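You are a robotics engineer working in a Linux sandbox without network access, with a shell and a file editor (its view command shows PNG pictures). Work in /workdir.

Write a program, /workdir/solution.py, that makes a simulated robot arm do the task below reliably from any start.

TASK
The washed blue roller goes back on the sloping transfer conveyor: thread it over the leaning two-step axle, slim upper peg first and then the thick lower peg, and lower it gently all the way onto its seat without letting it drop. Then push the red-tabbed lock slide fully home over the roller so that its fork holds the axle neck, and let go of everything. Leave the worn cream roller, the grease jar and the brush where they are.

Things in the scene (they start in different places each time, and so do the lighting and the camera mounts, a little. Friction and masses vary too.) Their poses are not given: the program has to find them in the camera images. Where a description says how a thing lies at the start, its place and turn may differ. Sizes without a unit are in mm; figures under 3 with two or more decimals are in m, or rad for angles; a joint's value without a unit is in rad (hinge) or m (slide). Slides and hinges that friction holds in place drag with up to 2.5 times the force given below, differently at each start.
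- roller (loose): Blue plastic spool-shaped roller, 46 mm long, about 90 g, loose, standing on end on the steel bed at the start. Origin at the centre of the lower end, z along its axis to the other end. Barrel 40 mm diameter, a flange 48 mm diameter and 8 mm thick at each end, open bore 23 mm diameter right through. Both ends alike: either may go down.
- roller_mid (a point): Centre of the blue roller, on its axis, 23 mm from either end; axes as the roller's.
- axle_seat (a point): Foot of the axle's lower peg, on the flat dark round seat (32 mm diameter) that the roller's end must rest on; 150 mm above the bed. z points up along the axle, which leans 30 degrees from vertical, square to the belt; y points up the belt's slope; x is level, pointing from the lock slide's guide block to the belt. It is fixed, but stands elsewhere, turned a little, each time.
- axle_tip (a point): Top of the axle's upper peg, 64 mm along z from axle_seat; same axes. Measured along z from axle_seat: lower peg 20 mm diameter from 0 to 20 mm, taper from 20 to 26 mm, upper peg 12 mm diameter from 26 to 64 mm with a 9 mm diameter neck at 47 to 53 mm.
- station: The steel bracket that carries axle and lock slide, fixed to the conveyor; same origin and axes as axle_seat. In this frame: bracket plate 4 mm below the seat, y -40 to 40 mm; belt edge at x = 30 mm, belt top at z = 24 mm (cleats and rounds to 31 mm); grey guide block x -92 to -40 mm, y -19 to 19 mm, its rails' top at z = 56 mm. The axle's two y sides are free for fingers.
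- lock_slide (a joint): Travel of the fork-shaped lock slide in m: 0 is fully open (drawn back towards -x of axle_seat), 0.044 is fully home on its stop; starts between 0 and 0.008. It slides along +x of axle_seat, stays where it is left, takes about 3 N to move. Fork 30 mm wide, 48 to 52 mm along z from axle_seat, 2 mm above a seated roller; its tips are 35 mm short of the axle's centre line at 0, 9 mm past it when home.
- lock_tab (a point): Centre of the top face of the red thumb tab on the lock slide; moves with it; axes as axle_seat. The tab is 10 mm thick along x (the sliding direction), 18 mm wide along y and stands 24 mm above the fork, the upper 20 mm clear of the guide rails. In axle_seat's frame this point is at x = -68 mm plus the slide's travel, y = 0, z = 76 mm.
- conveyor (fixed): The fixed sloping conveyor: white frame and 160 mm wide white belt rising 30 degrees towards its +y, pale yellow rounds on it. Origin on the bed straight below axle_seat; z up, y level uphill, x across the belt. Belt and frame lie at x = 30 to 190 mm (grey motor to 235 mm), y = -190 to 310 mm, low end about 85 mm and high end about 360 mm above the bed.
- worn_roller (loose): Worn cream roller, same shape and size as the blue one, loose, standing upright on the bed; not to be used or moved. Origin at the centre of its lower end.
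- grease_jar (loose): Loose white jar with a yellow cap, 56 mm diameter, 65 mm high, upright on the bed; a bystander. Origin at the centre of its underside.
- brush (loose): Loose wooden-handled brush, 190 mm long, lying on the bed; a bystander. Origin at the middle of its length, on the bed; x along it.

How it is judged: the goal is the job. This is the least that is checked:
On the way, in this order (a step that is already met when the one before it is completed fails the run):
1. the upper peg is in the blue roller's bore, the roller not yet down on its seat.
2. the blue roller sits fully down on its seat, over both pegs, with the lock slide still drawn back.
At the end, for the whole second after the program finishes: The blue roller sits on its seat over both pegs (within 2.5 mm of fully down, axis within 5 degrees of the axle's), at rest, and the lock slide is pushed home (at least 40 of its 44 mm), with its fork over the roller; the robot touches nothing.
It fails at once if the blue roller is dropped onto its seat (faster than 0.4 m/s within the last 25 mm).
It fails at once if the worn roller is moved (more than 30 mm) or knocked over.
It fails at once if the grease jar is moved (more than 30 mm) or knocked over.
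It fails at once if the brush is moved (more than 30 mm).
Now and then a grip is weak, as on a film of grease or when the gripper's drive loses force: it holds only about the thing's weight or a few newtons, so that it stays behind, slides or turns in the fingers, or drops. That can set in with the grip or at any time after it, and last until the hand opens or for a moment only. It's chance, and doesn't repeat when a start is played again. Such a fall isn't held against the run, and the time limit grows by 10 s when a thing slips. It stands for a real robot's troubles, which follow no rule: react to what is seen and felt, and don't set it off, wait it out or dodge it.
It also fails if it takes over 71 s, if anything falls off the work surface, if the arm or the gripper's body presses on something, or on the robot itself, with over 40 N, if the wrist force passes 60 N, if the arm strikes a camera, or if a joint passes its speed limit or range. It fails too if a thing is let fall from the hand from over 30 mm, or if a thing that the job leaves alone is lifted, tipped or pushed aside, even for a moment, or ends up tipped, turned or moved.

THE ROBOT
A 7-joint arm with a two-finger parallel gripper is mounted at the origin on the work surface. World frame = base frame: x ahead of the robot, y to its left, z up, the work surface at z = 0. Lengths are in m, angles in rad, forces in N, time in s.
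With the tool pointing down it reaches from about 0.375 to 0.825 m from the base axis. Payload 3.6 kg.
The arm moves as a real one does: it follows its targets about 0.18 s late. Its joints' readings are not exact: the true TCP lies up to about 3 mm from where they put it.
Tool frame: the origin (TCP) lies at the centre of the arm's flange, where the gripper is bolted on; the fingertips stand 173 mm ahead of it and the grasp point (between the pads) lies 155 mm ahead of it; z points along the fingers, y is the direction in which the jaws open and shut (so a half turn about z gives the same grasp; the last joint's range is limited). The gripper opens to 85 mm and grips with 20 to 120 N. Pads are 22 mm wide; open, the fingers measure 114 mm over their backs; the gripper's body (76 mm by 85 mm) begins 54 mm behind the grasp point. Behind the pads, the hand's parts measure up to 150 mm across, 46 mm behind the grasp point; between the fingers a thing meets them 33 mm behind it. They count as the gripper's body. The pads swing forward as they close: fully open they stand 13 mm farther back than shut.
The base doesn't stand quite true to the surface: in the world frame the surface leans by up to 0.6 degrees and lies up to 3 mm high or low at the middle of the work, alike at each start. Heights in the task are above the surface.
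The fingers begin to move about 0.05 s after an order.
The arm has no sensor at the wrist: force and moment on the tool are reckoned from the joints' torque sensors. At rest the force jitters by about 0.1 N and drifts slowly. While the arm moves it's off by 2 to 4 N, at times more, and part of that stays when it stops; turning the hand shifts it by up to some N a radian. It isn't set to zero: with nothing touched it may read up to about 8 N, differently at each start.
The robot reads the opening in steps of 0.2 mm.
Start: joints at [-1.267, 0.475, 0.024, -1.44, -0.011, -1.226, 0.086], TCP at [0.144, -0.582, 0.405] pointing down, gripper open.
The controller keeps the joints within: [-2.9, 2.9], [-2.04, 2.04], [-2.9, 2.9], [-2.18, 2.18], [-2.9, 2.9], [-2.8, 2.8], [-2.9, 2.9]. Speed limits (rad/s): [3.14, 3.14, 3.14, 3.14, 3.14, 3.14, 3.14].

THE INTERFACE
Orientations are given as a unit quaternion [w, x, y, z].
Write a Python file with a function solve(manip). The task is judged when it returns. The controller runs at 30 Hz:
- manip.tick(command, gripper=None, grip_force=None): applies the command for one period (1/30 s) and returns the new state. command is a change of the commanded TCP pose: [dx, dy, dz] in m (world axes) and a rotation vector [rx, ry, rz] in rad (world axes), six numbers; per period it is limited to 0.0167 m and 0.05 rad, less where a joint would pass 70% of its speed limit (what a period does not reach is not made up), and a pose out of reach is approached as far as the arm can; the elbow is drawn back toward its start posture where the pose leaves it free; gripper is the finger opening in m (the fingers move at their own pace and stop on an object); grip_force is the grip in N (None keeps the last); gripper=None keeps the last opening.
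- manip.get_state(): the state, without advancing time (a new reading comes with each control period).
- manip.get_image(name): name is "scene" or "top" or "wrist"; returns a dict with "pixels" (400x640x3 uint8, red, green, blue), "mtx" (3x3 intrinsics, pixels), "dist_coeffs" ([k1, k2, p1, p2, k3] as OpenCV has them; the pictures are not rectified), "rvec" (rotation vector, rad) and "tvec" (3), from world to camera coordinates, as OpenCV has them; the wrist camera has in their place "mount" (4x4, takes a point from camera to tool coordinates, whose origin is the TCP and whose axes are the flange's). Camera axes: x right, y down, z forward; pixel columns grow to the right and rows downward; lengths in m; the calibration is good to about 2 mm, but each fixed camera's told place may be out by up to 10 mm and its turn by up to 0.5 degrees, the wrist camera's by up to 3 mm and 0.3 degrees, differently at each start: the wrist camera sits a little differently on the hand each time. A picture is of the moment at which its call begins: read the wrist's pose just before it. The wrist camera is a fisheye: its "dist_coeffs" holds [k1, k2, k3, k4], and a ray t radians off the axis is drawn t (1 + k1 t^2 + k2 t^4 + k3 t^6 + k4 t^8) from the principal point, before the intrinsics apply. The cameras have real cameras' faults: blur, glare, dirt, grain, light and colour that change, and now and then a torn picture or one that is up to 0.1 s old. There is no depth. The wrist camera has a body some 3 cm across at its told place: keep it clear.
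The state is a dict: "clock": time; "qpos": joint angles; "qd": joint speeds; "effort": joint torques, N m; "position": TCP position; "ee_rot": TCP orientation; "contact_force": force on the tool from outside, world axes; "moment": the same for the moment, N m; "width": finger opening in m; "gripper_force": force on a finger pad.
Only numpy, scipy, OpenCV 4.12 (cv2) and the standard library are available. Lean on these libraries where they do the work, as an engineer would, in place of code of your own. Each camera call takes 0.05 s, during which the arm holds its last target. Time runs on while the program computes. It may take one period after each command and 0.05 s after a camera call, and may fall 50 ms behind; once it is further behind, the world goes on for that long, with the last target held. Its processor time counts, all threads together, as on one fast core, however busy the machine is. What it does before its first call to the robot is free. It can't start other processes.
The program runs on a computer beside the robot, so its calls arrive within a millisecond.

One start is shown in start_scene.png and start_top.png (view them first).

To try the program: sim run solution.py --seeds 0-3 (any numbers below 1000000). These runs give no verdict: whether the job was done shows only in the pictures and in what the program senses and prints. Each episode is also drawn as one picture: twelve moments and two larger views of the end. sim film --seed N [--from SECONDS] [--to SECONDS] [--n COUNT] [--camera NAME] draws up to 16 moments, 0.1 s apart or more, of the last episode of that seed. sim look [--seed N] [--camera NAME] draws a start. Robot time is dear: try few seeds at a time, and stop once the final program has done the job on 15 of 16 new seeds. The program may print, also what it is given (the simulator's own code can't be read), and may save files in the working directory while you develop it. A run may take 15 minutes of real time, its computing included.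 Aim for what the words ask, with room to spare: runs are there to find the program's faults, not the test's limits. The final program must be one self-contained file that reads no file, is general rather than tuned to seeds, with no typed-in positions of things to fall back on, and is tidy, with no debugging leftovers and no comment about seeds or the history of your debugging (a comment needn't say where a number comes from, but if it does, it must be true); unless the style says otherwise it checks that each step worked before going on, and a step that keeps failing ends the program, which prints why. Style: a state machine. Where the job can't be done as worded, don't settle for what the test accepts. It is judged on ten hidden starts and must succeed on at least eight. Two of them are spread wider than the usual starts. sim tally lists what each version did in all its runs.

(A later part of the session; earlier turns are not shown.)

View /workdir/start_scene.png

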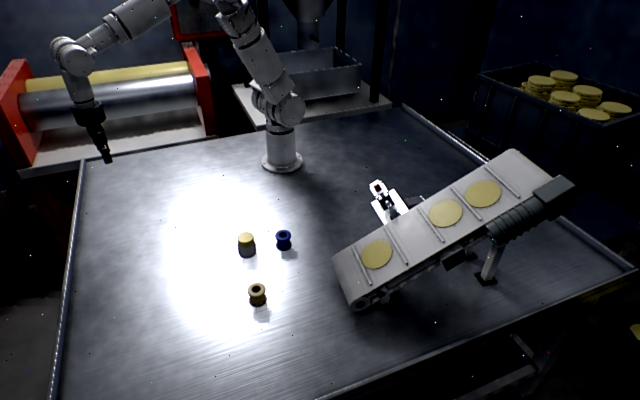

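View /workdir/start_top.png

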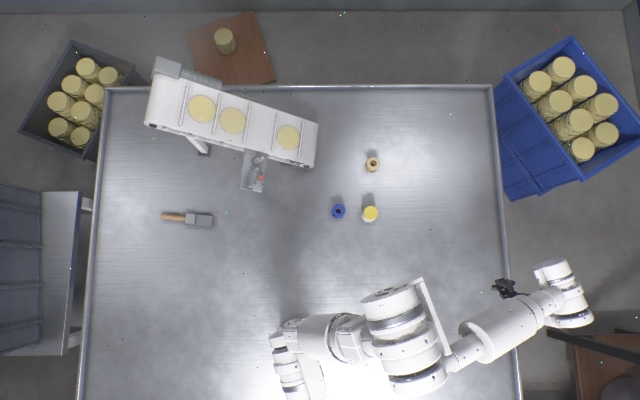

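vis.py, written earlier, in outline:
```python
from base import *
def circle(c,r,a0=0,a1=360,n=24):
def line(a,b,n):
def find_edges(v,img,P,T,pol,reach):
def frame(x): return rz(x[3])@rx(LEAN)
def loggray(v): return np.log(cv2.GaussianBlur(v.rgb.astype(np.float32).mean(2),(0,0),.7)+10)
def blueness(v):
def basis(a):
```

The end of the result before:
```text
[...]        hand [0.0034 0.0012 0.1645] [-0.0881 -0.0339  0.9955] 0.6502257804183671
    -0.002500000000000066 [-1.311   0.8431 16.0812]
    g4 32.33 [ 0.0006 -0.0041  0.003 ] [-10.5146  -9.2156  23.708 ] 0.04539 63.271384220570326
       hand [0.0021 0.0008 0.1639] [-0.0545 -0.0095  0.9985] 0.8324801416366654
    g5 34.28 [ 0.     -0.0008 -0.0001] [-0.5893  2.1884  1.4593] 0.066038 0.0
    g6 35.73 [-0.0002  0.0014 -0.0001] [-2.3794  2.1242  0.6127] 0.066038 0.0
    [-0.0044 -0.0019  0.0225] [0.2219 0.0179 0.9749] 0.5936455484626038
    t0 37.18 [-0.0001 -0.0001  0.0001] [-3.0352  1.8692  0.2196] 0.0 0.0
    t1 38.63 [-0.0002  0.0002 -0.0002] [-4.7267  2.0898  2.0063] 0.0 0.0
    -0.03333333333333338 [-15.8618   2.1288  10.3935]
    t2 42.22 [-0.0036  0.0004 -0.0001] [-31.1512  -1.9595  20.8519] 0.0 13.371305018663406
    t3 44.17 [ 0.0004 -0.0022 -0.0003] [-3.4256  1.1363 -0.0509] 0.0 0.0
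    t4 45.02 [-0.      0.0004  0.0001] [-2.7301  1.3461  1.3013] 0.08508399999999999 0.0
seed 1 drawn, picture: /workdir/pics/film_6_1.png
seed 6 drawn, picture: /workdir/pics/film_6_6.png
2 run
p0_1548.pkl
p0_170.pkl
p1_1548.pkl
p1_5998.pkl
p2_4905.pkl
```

```bash
cd /workdir; cat > t4.py <<'E'
from vis import *
np.set_printoptions(precision=1,suppress=True,linewidth=200)
d=pickle.load(open('d/p2_4905.pkl','rb'))
im=[d[n][0]['pixels'][...,::-1] for n in ['s0','s2','r1','r2','g0','g1','g2','g3','g4','g5','g6','t1','t2','t3','t4']]
cv2.imwrite('m.png',np.vstack([np.hstack(im[i:i+3]) for i in range(0,15,3)]))
L=d['log'];x=d['x'];S=frame(x)
for l in list(L[d['i0']-50:d['i0']+250:5])+list(L[d['i1']:d['i1']+120:4]): print(l[0].round(2),(l[1:4]-x[:3])@S*1e3,(l[4:7]-x[:3])@S*1e3,l[7:10]@S,l[10]*1e3,l[11].round(1))
E
python3 t4.py
```

View /workdir/m.png

View /workdir/pics/film_6_1.png

```text
24.68 [ -0.2   0.1 297.4] [  0.1  -0.5 300.2] [-2.8  0.8 -0.4] 45.39 61.2
24.85 [ -1.1   0.4 286. ] [  0.8   0.8 297.6] [-3.3  1.2  1.9] 45.39 61.2
25.02 [ -2.4   0.8 270.6] [ -0.4   1.  286.3] [-4.8  1.3  0.6] 45.39 61.2
25.18 [ -3.2   1.1 260.9] [ -2.    1.2 271.8] [-3.2  3.   1.5] 45.39 61.2
25.35 [ -3.3   1.2 259.5] [ -3.1   1.8 262.3] [-2.5  1.7 -0.8] 45.39 61.2
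25.52 [ -3.3   1.2 259.5] [ -3.6   3.1 259.1] [-2.9  1.7 -1.1] 45.39 61.2
25.68 [ -3.3   1.2 259.5] [ -3.8   3.3 258.4] [-2.3  2.3 -1.4] 45.39 61.2
25.85 [ -3.3   1.2 259.5] [ -3.6   1.4 259. ] [-2.2  1.5 -0.3] 45.39 61.2
26.02 [ -3.3   1.2 259.5] [ -3.4  -0.  259.5] [-4.3  0.7 -0.6] 45.39 61.2
26.18 [ -3.3   1.2 259.5] [ -3.6  -0.9 259.7] [-3.5  1.5 -1.6] 45.39 61.2
26.4 [ -3.4   1.2 259. ] [ -3.3  -0.8 260. ] [-3.3  0.7  0. ] 45.39 61.2
26.57 [ -3.4   1.2 256.5] [ -3.5   0.5 258.9] [-3.8  1.4  0.1] 45.39 61.2
26.73 [ -3.4   1.2 254. ] [ -3.1   1.4 256.9] [-1.8  2.3  0.2] 45.39 61.2
26.9 [ -3.4   1.2 251.5] [ -2.4   1.9 254.9] [-5.1  2.5 -0.1] 45.39 61.2
27.07 [ -3.4   1.2 249. ] [ -2.8   1.7 252.1] [-4.6  0.4  0.8] 45.39 61.2
27.23 [ -3.4   1.2 246.5] [ -3.1   1.4 249.3] [-3.4  2.3  0.8] 45.39 61.2
27.4 [ -3.4   1.2 244. ] [ -3.2   1.3 246.6] [-3.   2.3  1.4] 45.39 61.2
27.57 [ -3.4   1.2 241.5] [ -3.3   1.2 244.1] [-3.6  2.8 -0.6] 45.39 61.2
27.73 [ -3.4   1.2 239. ] [ -3.3   1.2 241.6] [-5.1  2.  -0.6] 45.39 61.2
27.9 [ -3.4   1.2 236.5] [ -3.3   1.2 239.1] [-4.5  1.9  0.7] 45.39 61.2
28.07 [ -3.4   1.2 234. ] [ -3.4   1.2 236.6] [-4.1  1.3  0.2] 45.39 61.2
28.23 [ -3.4   1.2 231.5] [ -3.4   1.2 234.1] [-3.6  2.1  0.2] 45.39 61.2
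28.4 [ -3.4   1.2 229. ] [ -3.4   1.2 231.6] [-2.8  1.7 -1.4] 45.39 61.2
28.57 [ -3.4   1.2 226.5] [ -3.4   1.2 229.1] [-3.   1.5 -0.4] 45.39 61.2
28.73 [ -3.4   1.2 224. ] [ -3.4   1.2 226.6] [-4.  -1.2 -1.4] 45.39 61.2
28.9 [ -3.4   1.2 221.5] [ -3.4   1.2 224.1] [-4.2 -0.1  0.9] 45.39 61.2
29.07 [ -3.4   1.2 219. ] [ -3.4   1.2 221.6] [-4.1  0.1 -0.4] 45.39 61.2
29.23 [ -3.4   1.2 216.5] [ -3.4   1.2 219.1] [-3.2 -0.3  0.1] 45.39 61.2
29.4 [ -3.4   1.2 214. ] [ -3.4   1.2 216.6] [-4.3  1.8 -0.5] 45.39 61.2
29.57 [ -3.4   1.2 211.5] [ -3.4   1.2 214. ] [-2.3  1.7 -1.8] 45.39 61.2
29.73 [ -3.4   1.2 209. ] [ -3.4   1.3 211.5] [-2.4  0.4  0.5] 45.39 61.2
29.9 [ -3.4   1.2 206.5] [ -3.4   1.3 209. ] [-4.5  2.6  0.8] 45.39 61.2
30.07 [ -3.4   1.2 204. ] [ -3.4   1.5 206.4] [-4.2  2.8 -0.4] 45.39 61.2
30.23 [ -3.4   1.2 201.5] [ -3.4   1.6 203.8] [-3.9  1.1 -0.6] 45.39 61.2
30.4 [ -3.4   1.2 199. ] [ -3.4   1.6 201.3] [-3.9  0.9  1. ] 45.39 61.2
30.57 [ -3.4   1.2 196.5] [ -3.4   1.5 198.9] [-3.9  1.6  0.3] 45.39 61.2
30.73 [ -3.4   1.2 194. ] [ -3.4   1.4 196.5] [-2.9  2.3  0.1] 45.39 61.2
30.9 [ -3.4   1.2 191.5] [ -3.4   1.3 194. ] [-4.   2.9  0.4] 45.39 61.2
31.07 [ -3.4   1.2 189. ] [ -3.4   1.3 191.5] [-5.1  3.1  0.5] 45.39 61.2
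31.23 [ -3.4   1.2 186.5] [ -3.3   0.9 189.8] [-5.6  2.3  5.4] 45.39 61.6
31.4 [ -3.4   1.2 185. ] [ -2.8  -0.6 189.6] [-7.1  3.8 21. ] 45.39 62.8
31.57 [ -3.4   1.2 185. ] [ -2.6  -0.7 189.6] [-9.7  4.  25.2] 45.39 63.2
31.73 [ -3.4   1.2 185. ] [ -2.5  -0.8 189.5] [-10.4   3.5  25.8] 45.39 63.3
31.9 [ -3.4   1.2 185. ] [ -2.6  -0.8 189.5] [-10.6   3.3  25.6] 45.39 63.3
32.07 [ -3.4   1.2 185. ] [ -2.6  -0.8 189.5] [-10.4   3.6  25.6] 45.39 63.3
32.23 [ -3.4   1.2 185. ] [ -2.6  -0.8 189.5] [-10.1   3.4  25.5] 45.39 63.3
32.45 [ -3.4   1.2 185. ] [ -2.6  -0.8 189.5] [-10.1   3.6  25.5] 45.39 63.3
32.62 [ -3.4   1.2 185.3] [ -2.6  -0.8 189.5] [-10.2   3.9  25.2] 45.39 63.3
32.78 [ -3.4   1.2 186. ] [ -2.6  -0.8 189.6] [-10.    4.2  24.6] 45.39 63.2
32.95 [ -3.4   1.2 186.7] [ -2.6  -0.9 189.6] [-10.    5.1  23.7] 45.39 63.2
33.12 [ -3.4   1.2 186.9] [ -2.6  -0.9 189.6] [-8.3  5.2 21.8] 45.39 63.0
33.28 [ -3.4   1.2 187. ] [ -2.7  -0.7 188.2] [-5.1  1.6  0.1] 51.263999999999996 0.0
33.45 [ -3.4   1.2 187. ] [ -3.6   2.4 186.1] [-2.7  2.   2. ] 66.038 0.0
33.62 [ -3.4   1.2 187. ] [ -4.2   3.8 185.3] [-3.   1.4  2.2] 66.038 0.0
33.78 [ -3.4   1.2 187. ] [ -4.1   3.4 185.5] [-4.   2.4  2.8] 66.038 0.0
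33.95 [ -3.4   1.2 187. ] [ -3.8   2.2 186.2] [-3.5  3.1  3. ] 66.038 0.0
34.12 [ -3.4   1.2 187. ] [ -3.5   1.1 186.8] [-1.9  2.6  1.7] 66.038 0.0
34.28 [ -3.4   1.2 187. ] [ -3.3   0.4 187.2] [-0.7  2.6  0.2] 66.038 0.0
34.5 [ -4.4   1.1 192.3] [ -3.3   0.1 187.4] [-1.3  2.8  0.6] 66.038 0.0
34.67 [ -9.1   0.8 215.7] [ -5.5   0.2 191.6] [-4.1  3.3 -1.3] 66.038 0.0
38.72 [-91.3  -0.  236. ] [-92.2  -0.1 235.8] [-3.8  2.3  1. ] 0.0 0.0
38.85 [-88.7  -0.  236. ] [-92.1  -0.6 235.4] [-4.2  2.8  0.2] 0.0 0.0
38.98 [-86.  -0. 236.] [-90.2  -0.6 235.2] [-5.5  3.3  1.7] 0.0 0.0
39.12 [-83.3  -0.  236. ] [-87.2  -0.2 235.5] [-5.3  2.3 -0.7] 0.0 0.0
39.25 [-80.7  -0.  236. ] [-84.4   0.2 235.6] [-5.7  2.1 -0.3] 0.0 0.0
39.38 [-78.  -0. 236.] [-82.2   0.4 235.6] [-5.2  1.5  0.4] 0.0 0.4
39.52 [-75.3  -0.  236. ] [-79.8   0.4 235.6] [-8.6  1.3  3. ] 0.0 1.4
39.65 [-72.7  -0.  236. ] [-76.7   0.4 235.6] [-9.2 -0.   3.3] 0.0 1.4
39.78 [-70.  -0. 236.] [-73.9   0.4 235.7] [-6.5  1.2  1.3] 0.0 1.4
39.92 [-67.3  -0.  236. ] [-71.1   0.4 235.7] [-6.1  1.5  1. ] 0.0 1.4
40.05 [-64.7  -0.  236. ] [-68.4   0.4 235.7] [-6.9  1.2  1.4] 0.0 1.4
40.18 [-62.  -0. 236.] [-65.7   0.4 235.7] [-7.8  2.6  1.7] 0.0 1.4
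40.32 [-59.3   0.  236. ] [-63.    0.4 235.8] [-7.9  4.   1.1] 0.0 1.4
40.45 [-56.7  -0.  236. ] [-60.3   0.3 235.8] [-8.1  3.3  0.5] 0.0 1.4
40.58 [-54.   0. 236.] [-57.5   0.2 235.9] [-7.1  4.4 -1. ] -0.0 1.4
40.72 [-51.3  -0.  236. ] [-54.8   0.2 235.9] [-6.   3.4  0.1] -0.0 1.4
40.85 [-48.7  -0.  236. ] [-52.2   0.2 235.9] [-7.8  3.3 -2.3] -0.0 1.4
40.98 [-46.   0. 236.] [-49.5   0.1 236. ] [-6.7  2.7 -0.4] 0.0 1.4
41.12 [-43.3  -0.  236. ] [-46.8   0.1 236. ] [-7.   2.7 -0.9] 0.0 1.4
41.25 [-40.7   0.  236. ] [-44.1   0.1 236. ] [-5.1  1.9 -0. ] 0.0 1.4
41.38 [-38.  -0. 236.] [-41.5   0.1 236. ] [-6.7  2.7  1.1] 0.0 1.4
41.52 [-35.3  -0.  236. ] [-39.3   0.1 236. ] [-13.6   3.4   4.9] 0.0 4.0
41.65 [-33.3   0.  236. ] [-38.1   0.1 235.9] [-22.6   4.3  13.2] 0.0 8.9
41.78 [-33.3   0.  236. ] [-37.3   0.1 235.9] [-27.7   7.2  17.7] 0.0 12.0
41.92 [-33.3   0.  236. ] [-37.    0.2 235.9] [-29.8   7.1  18.6] 0.0 12.8
42.05 [-33.3   0.  236. ] [-37.    0.2 235.8] [-30.2   7.1  18.9] 0.0 13.1
42.18 [-33.3   0.  236. ] [-36.9   0.2 235.8] [-30.8   7.5  19.8] 0.0 13.3
42.37 [-33.5  -0.  236. ] [-36.9   0.2 235.8] [-31.5   7.6  20.2] 0.0 13.6
42.5 [-34.6  -0.  236. ] [-36.8   0.2 235.8] [-31.8   7.5  21. ] 0.0 13.9
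42.63 [-36.7  -0.  236. ] [-36.8   0.2 235.8] [-31.4   7.3  21.9] 0.0 13.9
```

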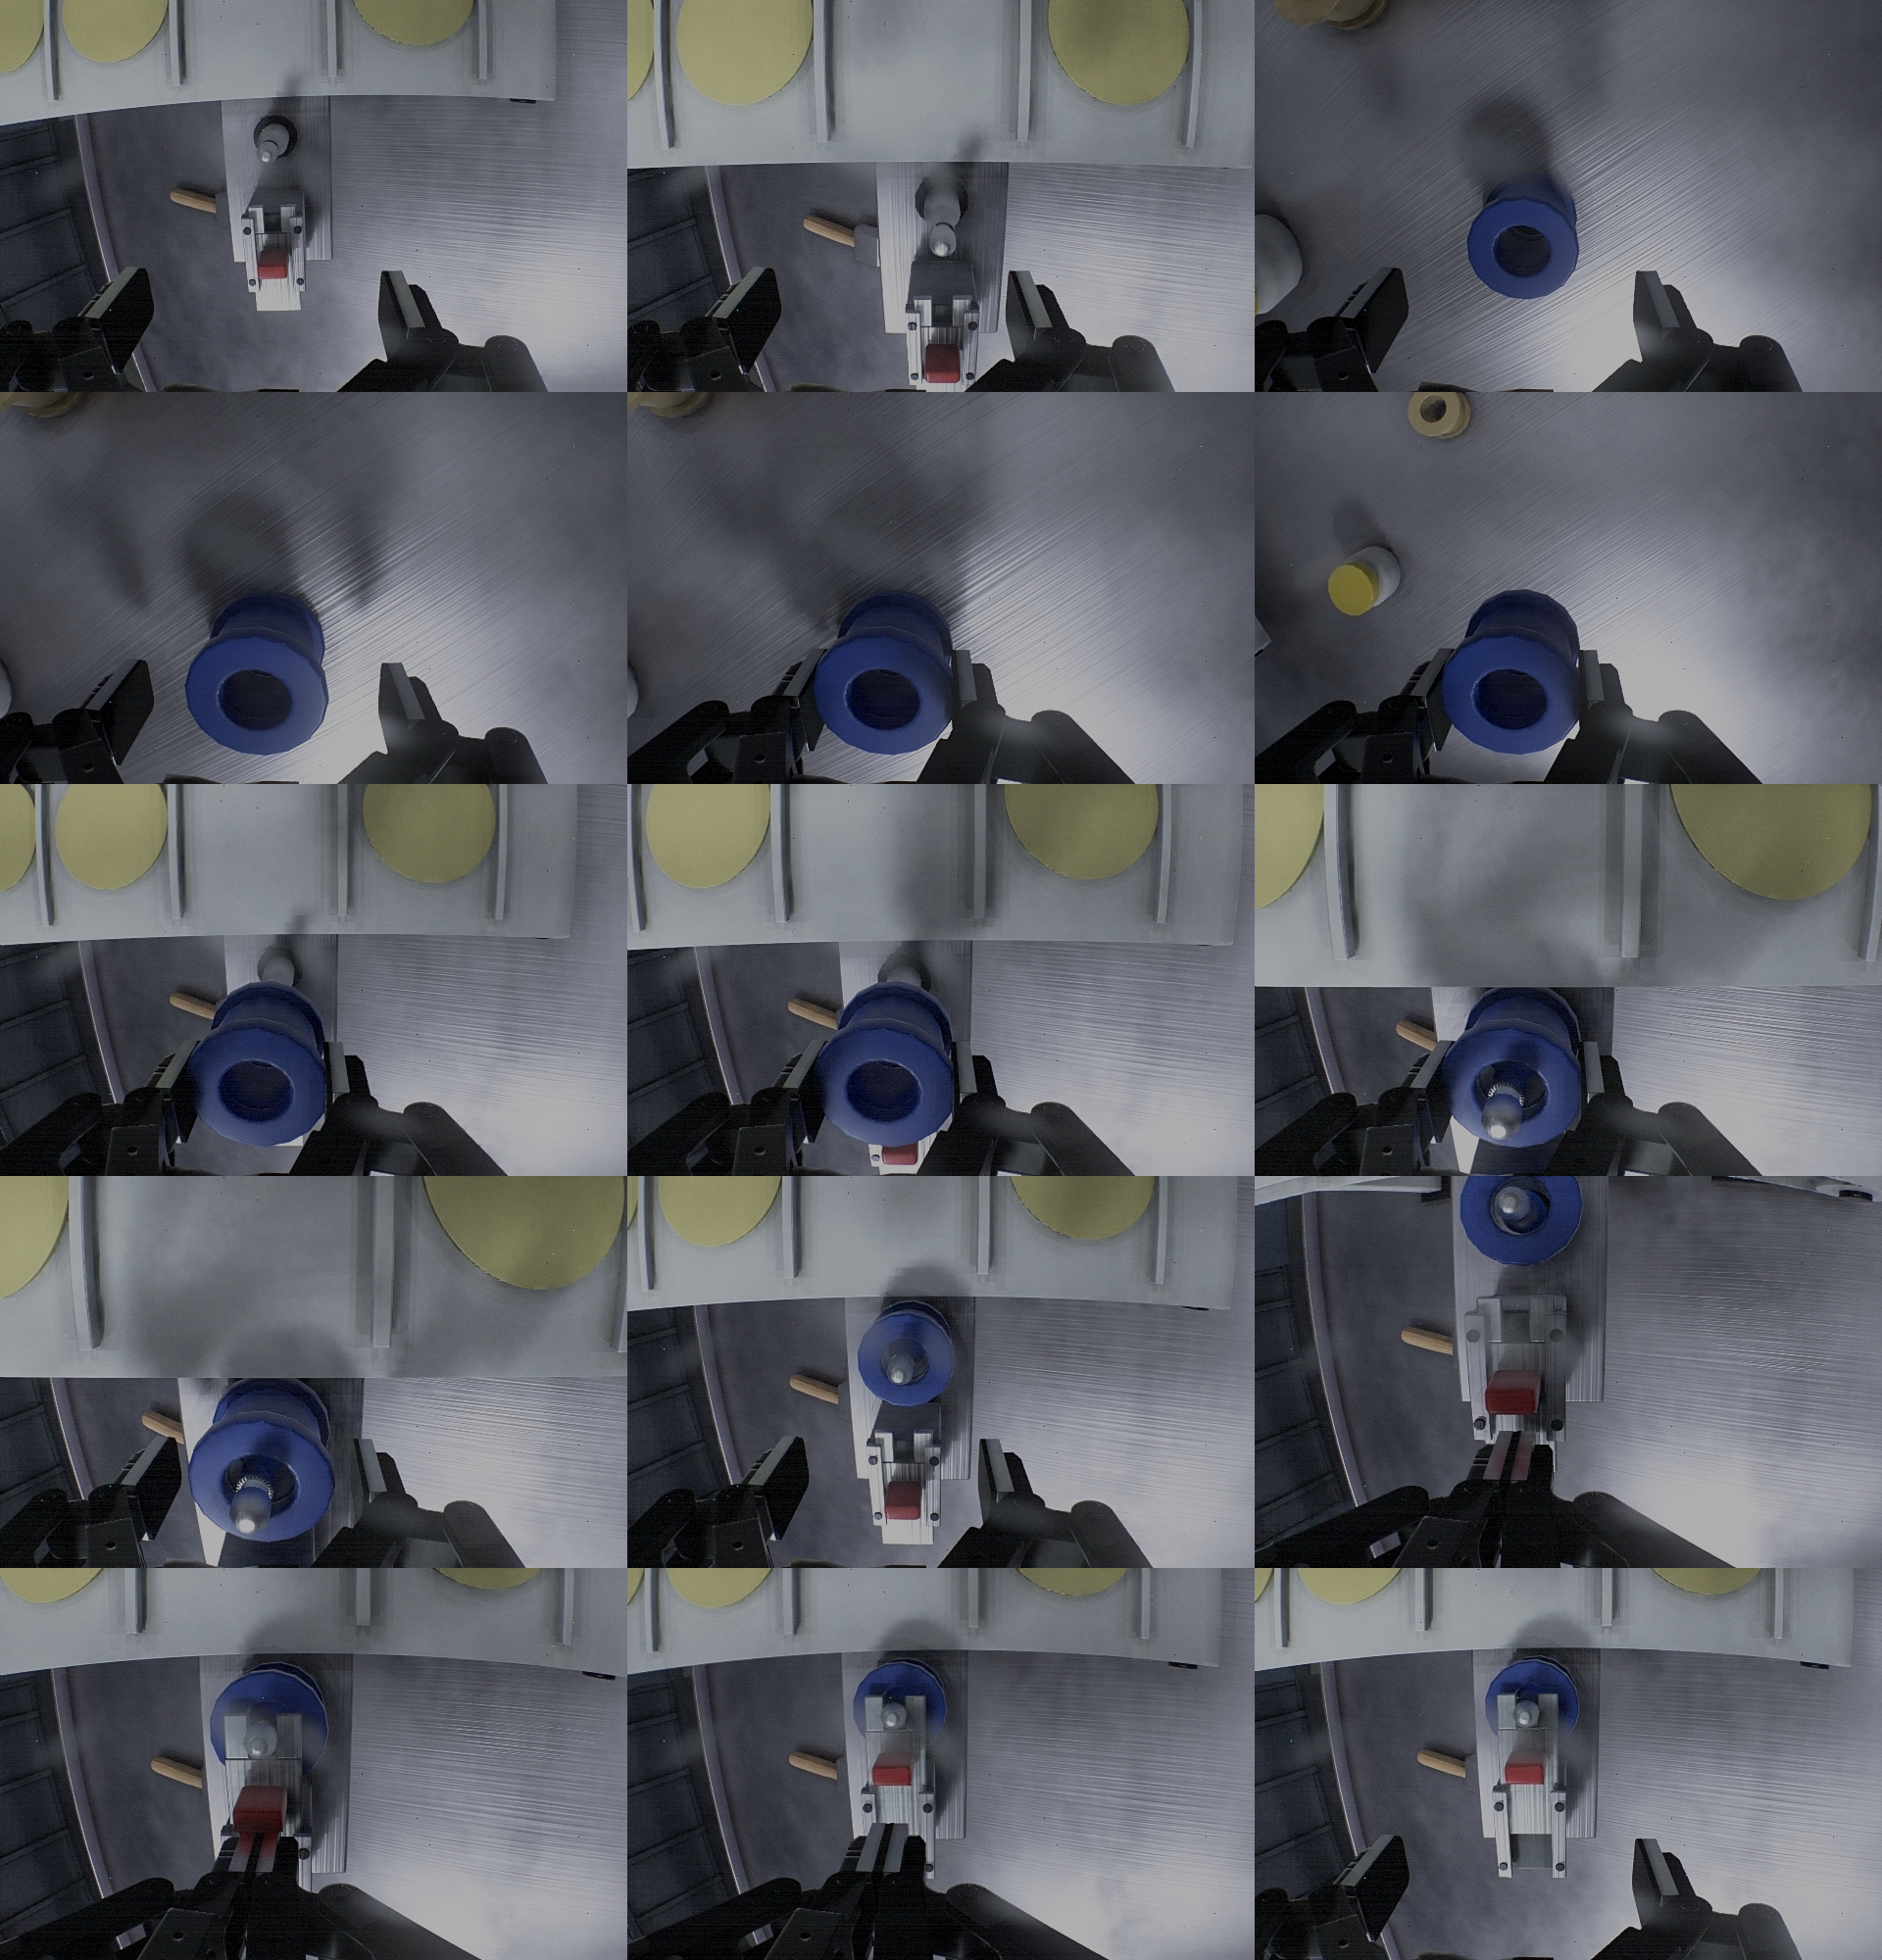

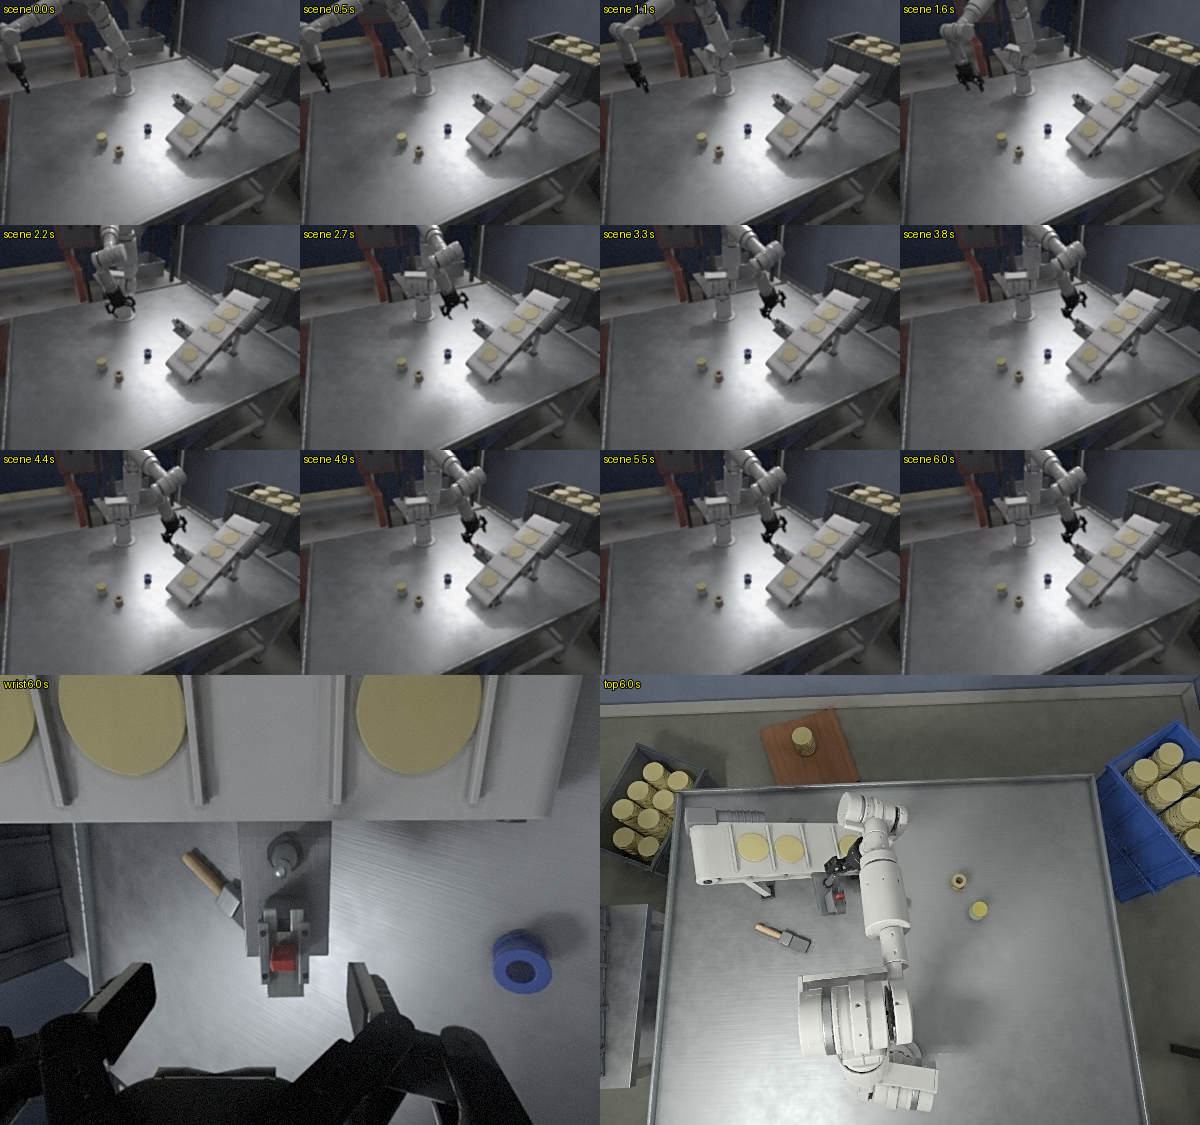

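```bash
cd /workdir; cat > t5.py <<'E'
from vis import *
import glob
np.set_printoptions(precision=2,suppress=True,linewidth=200)
def model(g):
    x1,x2,y,z,r,rs,zs,yp,xb=g
    parts=[(circle((0,0,zs),rs,-100,100,30),1),(line((xb,-110,24),(xb,110,24),30),0),(line((-70,-yp,-4),(20,-yp,-4),12),0),(line((-70,yp,-4),(20,yp,-4),12),0)]
    parts+=[(circle((a,b,z),r,n=8),1) for a in (x1,x2) for b in (y,-y)]
    return np.vstack([p[0][0] for p in parts]),np.vstack([p[0][1] for p in parts]),np.concatenate([np.full(len(p[0][0]),p[1]) for p in parts])
g=np.array([-48,-84,15.5,57,2.5,15.8,-3,40,30.])
sets=[]
for f,x in [('d/p1_1548.pkl',[.5598,.2036,.1492,-.1742]),('d/p1_5998.pkl',[.679,.1684,.148,-.1716]),('d/p2_4905.pkl',[.521,.2166,.150,-.044])]:
    d=pickle.load(open(f,'rb')); sets.append([[View(*d[n]) for n in ['s0','s1','s2','s3']],np.array(x)])
def fit(vs,x,g):
    P,T,pol=model(g)
    for reach in [8,5,3,2]:
        S=frame(x); E=[find_edges(v,loggray(v),x[:3]+P@S.T,T@S.T,pol,reach) for v in vs]
        res=lambda x:np.concatenate([((v.project(x[:3]+P@frame(x).T)-e)*n).sum(1)*ok for v,(e,n,ok) in zip(vs,E)])
        x=optimize.least_squares(res,x,loss='cauchy',f_scale=reach/4,x_scale=[1e-3]*3+[.01]).x
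    return x,E,res(x)
for it in range(2):
  allE=[]
  for s in sets:
    x,E,r=fit(s[0],s[1],g); s[1]=x; S=frame(x); print('multi',x[:3]*1e3,np.degrees(x[3]),np.median(abs(r)))
    for v in s[0]:
        x1,E,r=fit([v],x,g); print('   ',(x1[:3]-x[:3])@S*1e3,np.degrees(x1[3]-x[3]).round(2),np.median(abs(r)).round(2),[np.median(r[a:b]).round(2).item() for a,b in [(0,30),(30,60),(60,72),(72,84),(84,116)]]); allE.append((v,x1,E[0]))
  def res(p):
    P=model(p[:9])[0]; o=[]
    for k,(v,x,(e,n,ok)) in enumerate(allE):
        x=sets[k//4][1]+p[9+4*(k//4):13+4*(k//4)]*1e-3; o.append(((v.project(x[:3]+P@frame(x).T)-e)*n).sum(1)*ok)
    return np.concatenate(o+[(p[:9]-g)*.3])
  g=optimize.least_squares(res,np.r_[g,np.zeros(12)],loss='cauchy',f_scale=.5).x[:9]; print(g)
d=pickle.load(open('d/p2_4905.pkl','rb')); cs=[]
for n in ['r1','g0','g2','g4']:
    v=View(*d[n]); r,g,b=chan(v)
    cs.append(np.vstack([cv2.resize(c,None,fx=2,fy=2) for c in [cv2.convertScaleAbs(v.rgb[160:400,150:390,::-1],alpha=1.8)]+[cv2.cvtColor(np.clip(q[160:400,150:390],0,255).astype(np.uint8),cv2.COLOR_GRAY2BGR) for q in [blueness(v)*300+40,(b-(r+g)/2)/(b+60)*500+30]]]))
cv2.imwrite('m.png',np.hstack(cs))
E
python3 t5.py
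```

View /workdir/m.png

```text
multi [560.   201.85 152.01] -9.86639659280736 0.37351018943669523
    [0.13 0.33 0.24] 0.0 0.27 [-0.09, 0.0, 0.45, -1.4, 0.05]
    [-0.14 -0.04 -0.18] -0.05 0.22 [-0.03, -0.04, 0.32, -1.85, -0.07]
    [-0.01 -0.02  0.02] 0.11 0.47 [-0.4, 0.1, 0.79, -2.08, -0.05]
    [ 0.1  -0.26  0.24] 0.03 0.32 [-0.11, 0.02, -0.15, -1.93, 0.0]
multi [679.21 165.03 151.63] -9.681330830706068 0.4674831835517384
    [-0.07  0.56 -0.59] 0.01 0.3 [-0.07, 0.03, 2.07, -1.68, 0.06]
    [-0.1  -0.13 -0.33] -0.0 0.28 [-0.1, 0.01, 2.6, -1.93, -0.07]
    [-2.17  0.56 -6.08] -0.17 0.89 [-1.97, 0.11, 1.39, -0.25, 0.2]
    [-0.35  0.28 -0.43] -0.02 0.34 [-0.13, 0.05, 1.75, -1.44, -0.31]
multi [521.17 214.66 153.91] -2.438424964347505 0.42814478529699485
    [-0.14  0.77 -0.2 ] 0.06 0.26 [-0.05, -0.03, 0.29, -1.55, 0.02]
    [0.1  0.02 0.26] -0.03 0.32 [-0.01, -0.03, 0.1, -1.85, -0.01]
    [-0.23 -0.22 -0.45] 0.08 0.36 [0.02, -0.05, 0.72, -1.49, -0.02]
    [ 0.1  -0.1  -0.18] -0.06 0.36 [-0.11, -0.05, 0.87, -1.77, -0.02]
[-48.77 -84.68  15.54  56.64   2.49  15.69  -1.23  38.99  29.48]
multi [560.52 201.43 152.08] -9.90349470458156 0.34431439779709233
    [0.17 0.32 0.46] 0.0 0.21 [0.06, 0.03, -0.54, 0.03, 0.04]
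    [ 0.04 -0.1   0.2 ] -0.08 0.29 [0.03, 0.02, -0.81, -0.1, -0.05]
    [-0.09  0.01 -0.05] 0.1 0.32 [0.01, 0.13, -0.53, -0.29, -0.08]
    [ 0.15 -0.33  0.23] -0.01 0.3 [-0.16, 0.03, -1.08, -0.16, -0.05]
multi [679.71 165.05 151.52] -9.689223631339491 0.3679618099292539
    [-0.13  0.52 -0.72] 0.02 0.19 [0.05, -0.04, 0.7, -0.29, 0.03]
    [-0.07 -0.27 -0.19] -0.02 0.2 [-0.05, 0.01, 0.99, -0.37, -0.04]
    [ 0.25 -0.03 -0.02] -0.06 0.24 [0.03, -0.13, 1.07, -0.36, -0.08]
    [-0.26 -0.07  0.05] -0.02 0.24 [-0.16, 0.03, 0.56, 0.12, -0.23]
multi [521.74 214.33 154.14] -2.4589887026255877 0.3634238737196761
    [-0.18  0.71 -0.28] 0.06 0.19 [0.25, -0.01, -0.79, -0.01, 0.11]
    [0.06 0.01 0.12] -0.04 0.3 [0.13, -0.02, -1.37, -0.11, -0.05]
    [-0.12 -0.23 -0.23] 0.06 0.31 [0.17, 0.0, -0.56, 0.07, -0.07]
    [ 0.08 -0.15 -0.14] -0.05 0.28 [0.4, 0.01, -0.41, 0.08, -0.05]
[-48.82 -84.7   15.53  56.08   2.51  15.68  -1.4   38.81  29.49]
```

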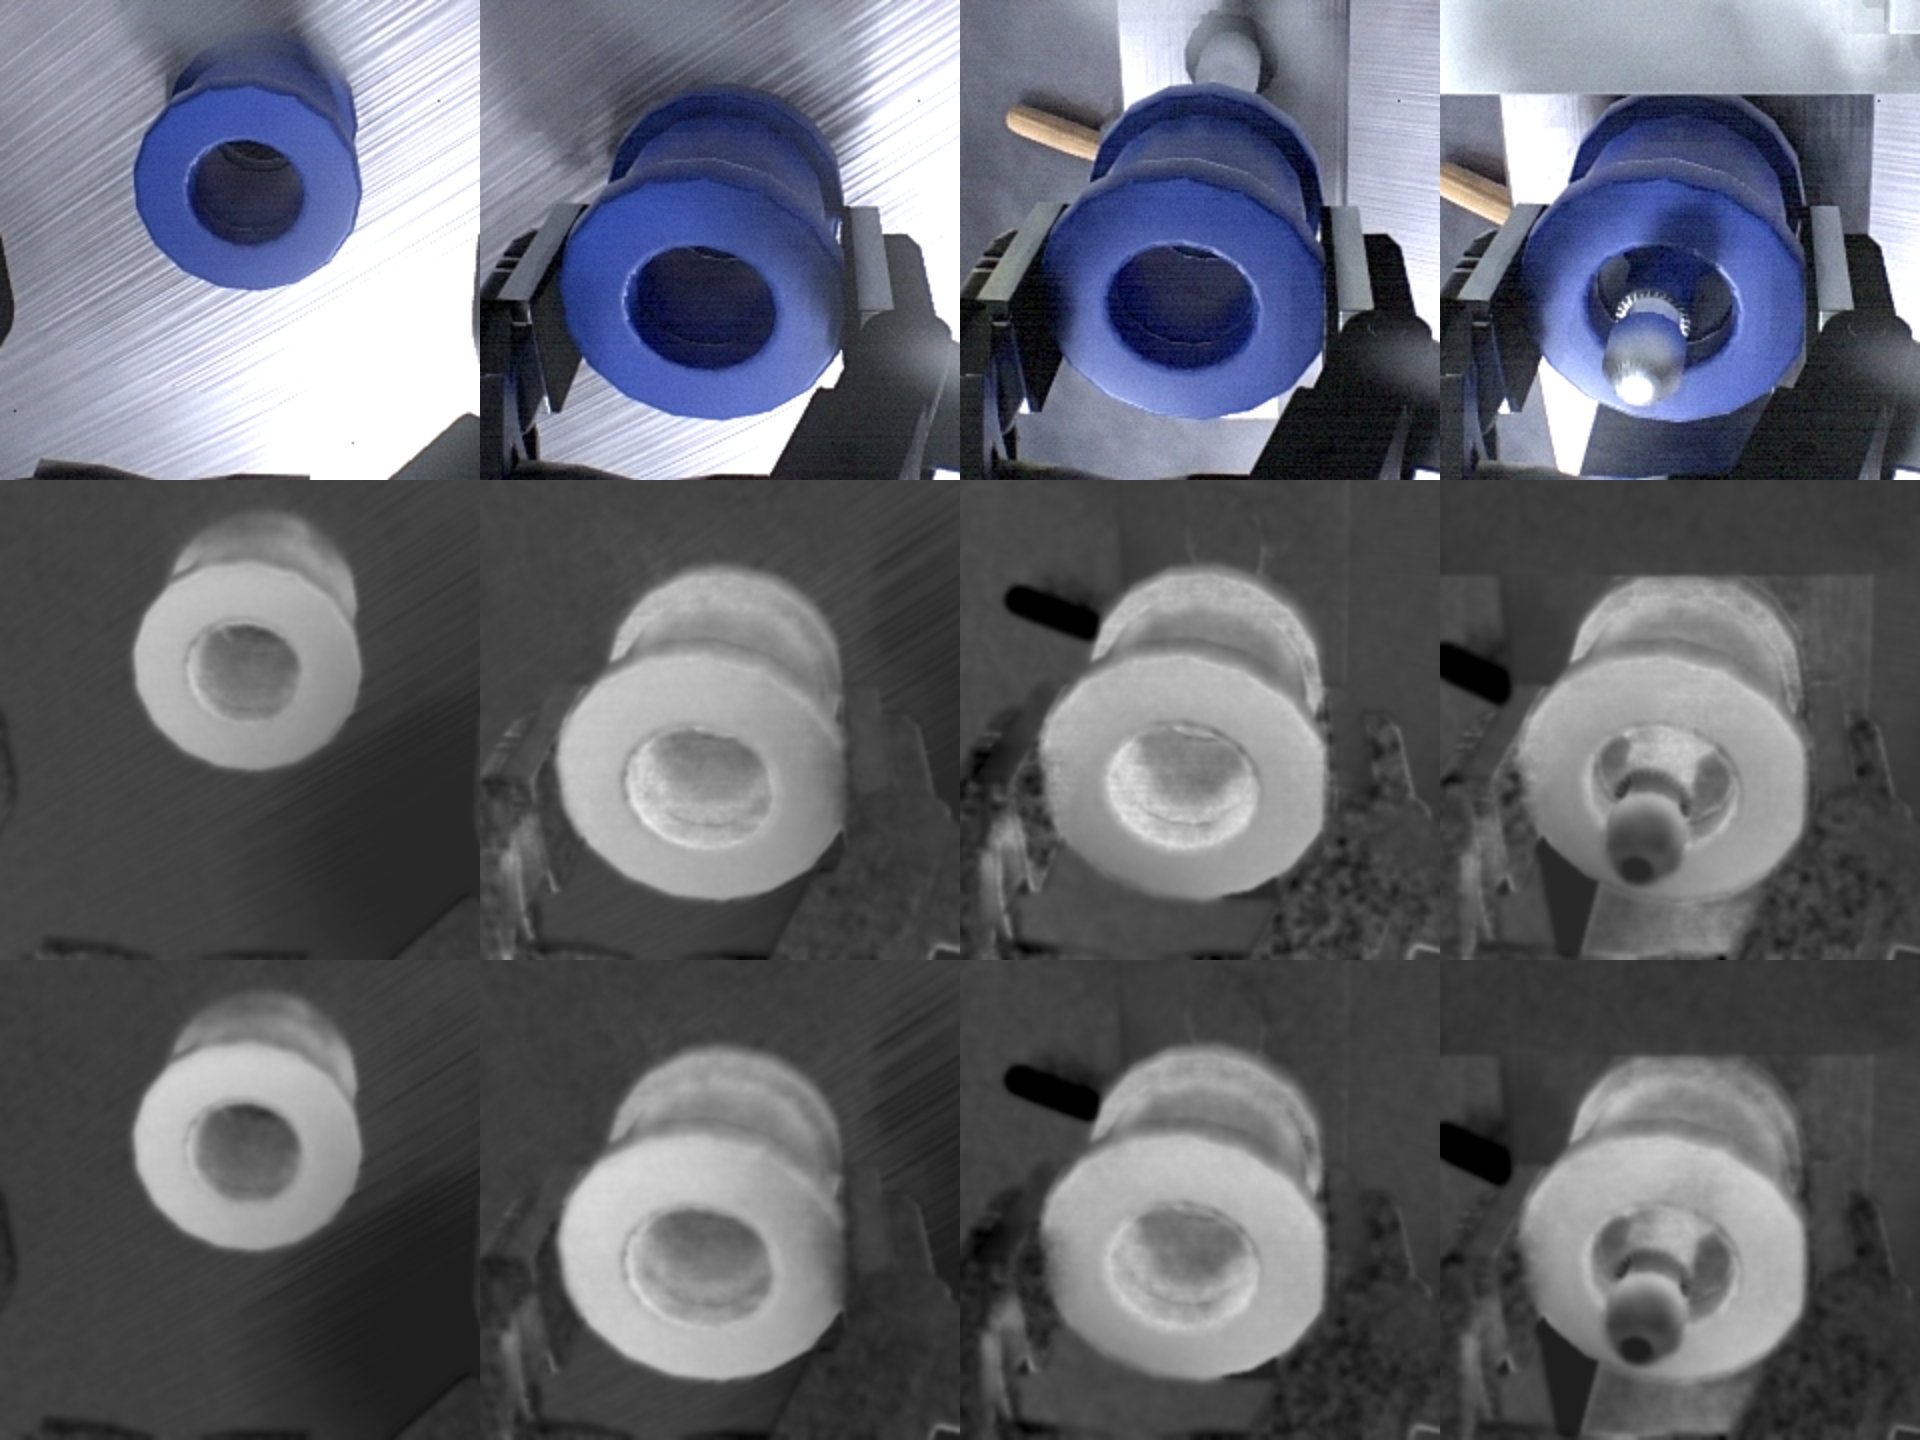

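```bash
cd /workdir; cat > t6.py <<'E'
from vis import *
import glob
np.set_printoptions(precision=2,suppress=True,linewidth=200)
exec(open('t5.py').read().split("g=np.array")[0].split("linewidth=200)")[1])
exec("def fit("+open('t5.py').read().split("def fit(")[1].split("for it in")[0])
G=np.array([-48.5,-84.5,15.5,56.5,2.5,15.7,-1.5,39,29.7])
def blue2(v):
    r,g,b=chan(v); return (b-(r+g)/2)/(b+60)
RR=23.7;HH=22.5;RB=11.9
def fit_roller(v,c,a,draw=None):
    B=blue2(v)*3; L=np.log(chan(v)[2]+15); A=basis(a); x=np.r_[c,0,0]
    def fr(x): return A@Rot.from_rotvec([x[3],x[4],0]).as_matrix()
    rim=[circle((0,0,z),RR,n=48) for z in (HH,-HH)]; P0=np.vstack([r[0] for r in rim]);T0=np.vstack([r[1] for r in rim])
    for reach in [10,6,3,2]:
        F=fr(x); side=np.sign((v.c-x[:3])@F[:,2])
        k=cv2.convexHull(v.project(x[:3]+P0@F.T).astype(np.float32),returnPoints=False)[:,0]
        Pb,Tb=circle((0,0,23*side),RB,n=32)
        E=[find_edges(v,B,x[:3]+P0[k]@F.T,side*T0[k]@F.T,-np.ones(len(k)),reach),find_edges(v,L,x[:3]+Pb@F.T,side*Tb@F.T,np.ones(32),reach)]
        e,n,ok=[np.concatenate(q) for q in zip(*E)]; P=np.vstack([P0[k],Pb])
        res=lambda x:((v.project(x[:3]+P@fr(x).T)-e)*n).sum(1)*ok
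        x=optimize.least_squares(res,x,loss='cauchy',f_scale=reach/4,x_scale=[1e-3]*3+[.02]*2).x
    r=res(x)
    im=cv2.resize(cv2.convertScaleAbs(v.rgb[...,::-1],alpha=1.6),None,fx=2,fy=2,interpolation=cv2.INTER_CUBIC)
    for p,q in zip(e[ok],v.project(x[:3]+P@fr(x).T)[ok]):
        cv2.circle(im,tuple((p*2+.5).astype(int)),2,(0,255,0),-1);cv2.circle(im,tuple((q*2+.5).astype(int)),1,(0,0,255),-1)
    u,w=(v.project(x[:3])*2).astype(int); w=np.clip(w,200,600); cs.append(im[w-200:w+200,u-200:u+200])
    return x[:3],fr(x)[:,2],np.array([np.mean((abs(r)<1)&ok),np.median(r[:-32]),np.median(r[-32:])])
cs=[]
d=pickle.load(open('d/p2_4905.pkl','rb'))
x=fit([View(*d[n]) for n in ['s1','s2','s3']],np.array([.5215,.2145,.154,-.043]),G)[0]; S=frame(x); print(x*1e3)
for n in ['g6','t0','t3','t4']:
    print(n,(fit([View(*d[n])],x,G)[0][:3]-x[:3])@S*1e3)
for n in ['r0','r1','r2','g0']:
    c,a,q=fit_roller(View(*d[n]),np.array([.443,-.2885,.023]),np.array([0,0,1.])); print(n,c*1e3,np.degrees(a[:2]),q)
for n in ['r2','g0','g1','g2','g3','g4','g5']:
    v=View(*d[n]);c,a,q=fit_roller(v,v.p+v.Rt@[0,0,.169],v.Rt[:,2]); print(n,(c-v.p)@v.Rt*1e3,np.degrees(a@v.Rt)[:2],q,(c-x[:3])@S*1e3)
for n in ['g6']:
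    v=View(*d[n]);c,a,q=fit_roller(v,x[:3]+S[:,2]*.023,S[:,2]); print(n,(c-x[:3])@S*1e3,np.degrees(a@S)[:2],q)
for f,c0 in [('d/p1_1548.pkl',[.4244,-.229,.02]),('d/p1_5998.pkl',[.4642,-.019,.02])]:
  d=pickle.load(open(f,'rb'))
  for n in ['r0','r1']:
    c,a,q=fit_roller(View(*d[n]),np.array(c0),np.array([0,0,1.])); print(n,c*1e3,np.degrees(a[:2]),q)
cv2.imwrite('m.png',np.vstack([np.hstack(cs[i:i+4]) for i in range(0,16,4)]))
E
python3 t6.py
```

View /workdir/m.png

```text
[521.6  214.08 154.28 -43.37]
g6 [ 0.04 -0.07  0.05]
t0 [0.36 0.25 0.63]
t3 [-0.    0.13  0.01]
t4 [ 0.06  0.16 -0.11]
r0 [ 444.78 -289.28   24.74] [-0.34 -0.73] [ 0.95  0.05 -0.14]
r1 [ 444.39 -289.82   25.4 ] [ 0.34 -0.83] [ 0.98  0.07 -0.21]
r2 [ 444.14 -290.25   26.02] [ 0.43 -0.6 ] [ 0.89  0.1  -0.13]
g0 [ 444.27 -290.64   25.97] [ 0.5  -0.45] [ 0.9   0.11 -0.12]
r2 [  1.82   0.88 165.69] [-0.69 -0.22] [ 0.89  0.1  -0.13] [ -55.51 -503.39  142.53]
g0 [  2.     0.95 165.72] [-0.57 -0.15] [ 0.9   0.11 -0.13] [ -55.37 -503.75  142.68]
g1 [  2.38   0.93 165.57] [-0.2  -0.41] [ 0.96  0.03 -0.07] [ -55.18 -389.7   340.48]
g2 [  2.32   0.79 165.46] [-0.59 -0.87] [ 0.89  0.01 -0.03] [  2.8   -2.91 133.38]
g3 [  2.37   0.87 165.21] [-0.75 -0.97] [ 0.85  0.09 -0.1 ] [-1.65 -1.8  92.17]
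g4 [  1.83   0.93 164.78] [-2.15 -0.79] [ 0.57  0.24 -0.17] [-0.64 -1.73 22.3 ]
g5 [  3.15   2.64 162.19] [-1.36 -0.85] [ 0.67  0.1  -0.09] [-0.59 -2.01 22.57]
g6 [-0.3  -0.95 22.49] [ 0.55 -0.68] [ 0.82  0.1  -0.57]
r0 [ 425.65 -229.16   18.21] [-0.36 -0.22] [ 0.96 -0.04  0.05]
r1 [ 425.38 -230.44   21.56] [ 0.14 -0.82] [0.96 0.01 0.05]
r0 [462.69 -17.08  12.13] [-0.76  0.2 ] [ 0.96 -0.03  0.05]
r1 [463.67 -19.24  18.74] [ 0.35 -0.03] [ 0.99  0.04 -0.05]
```

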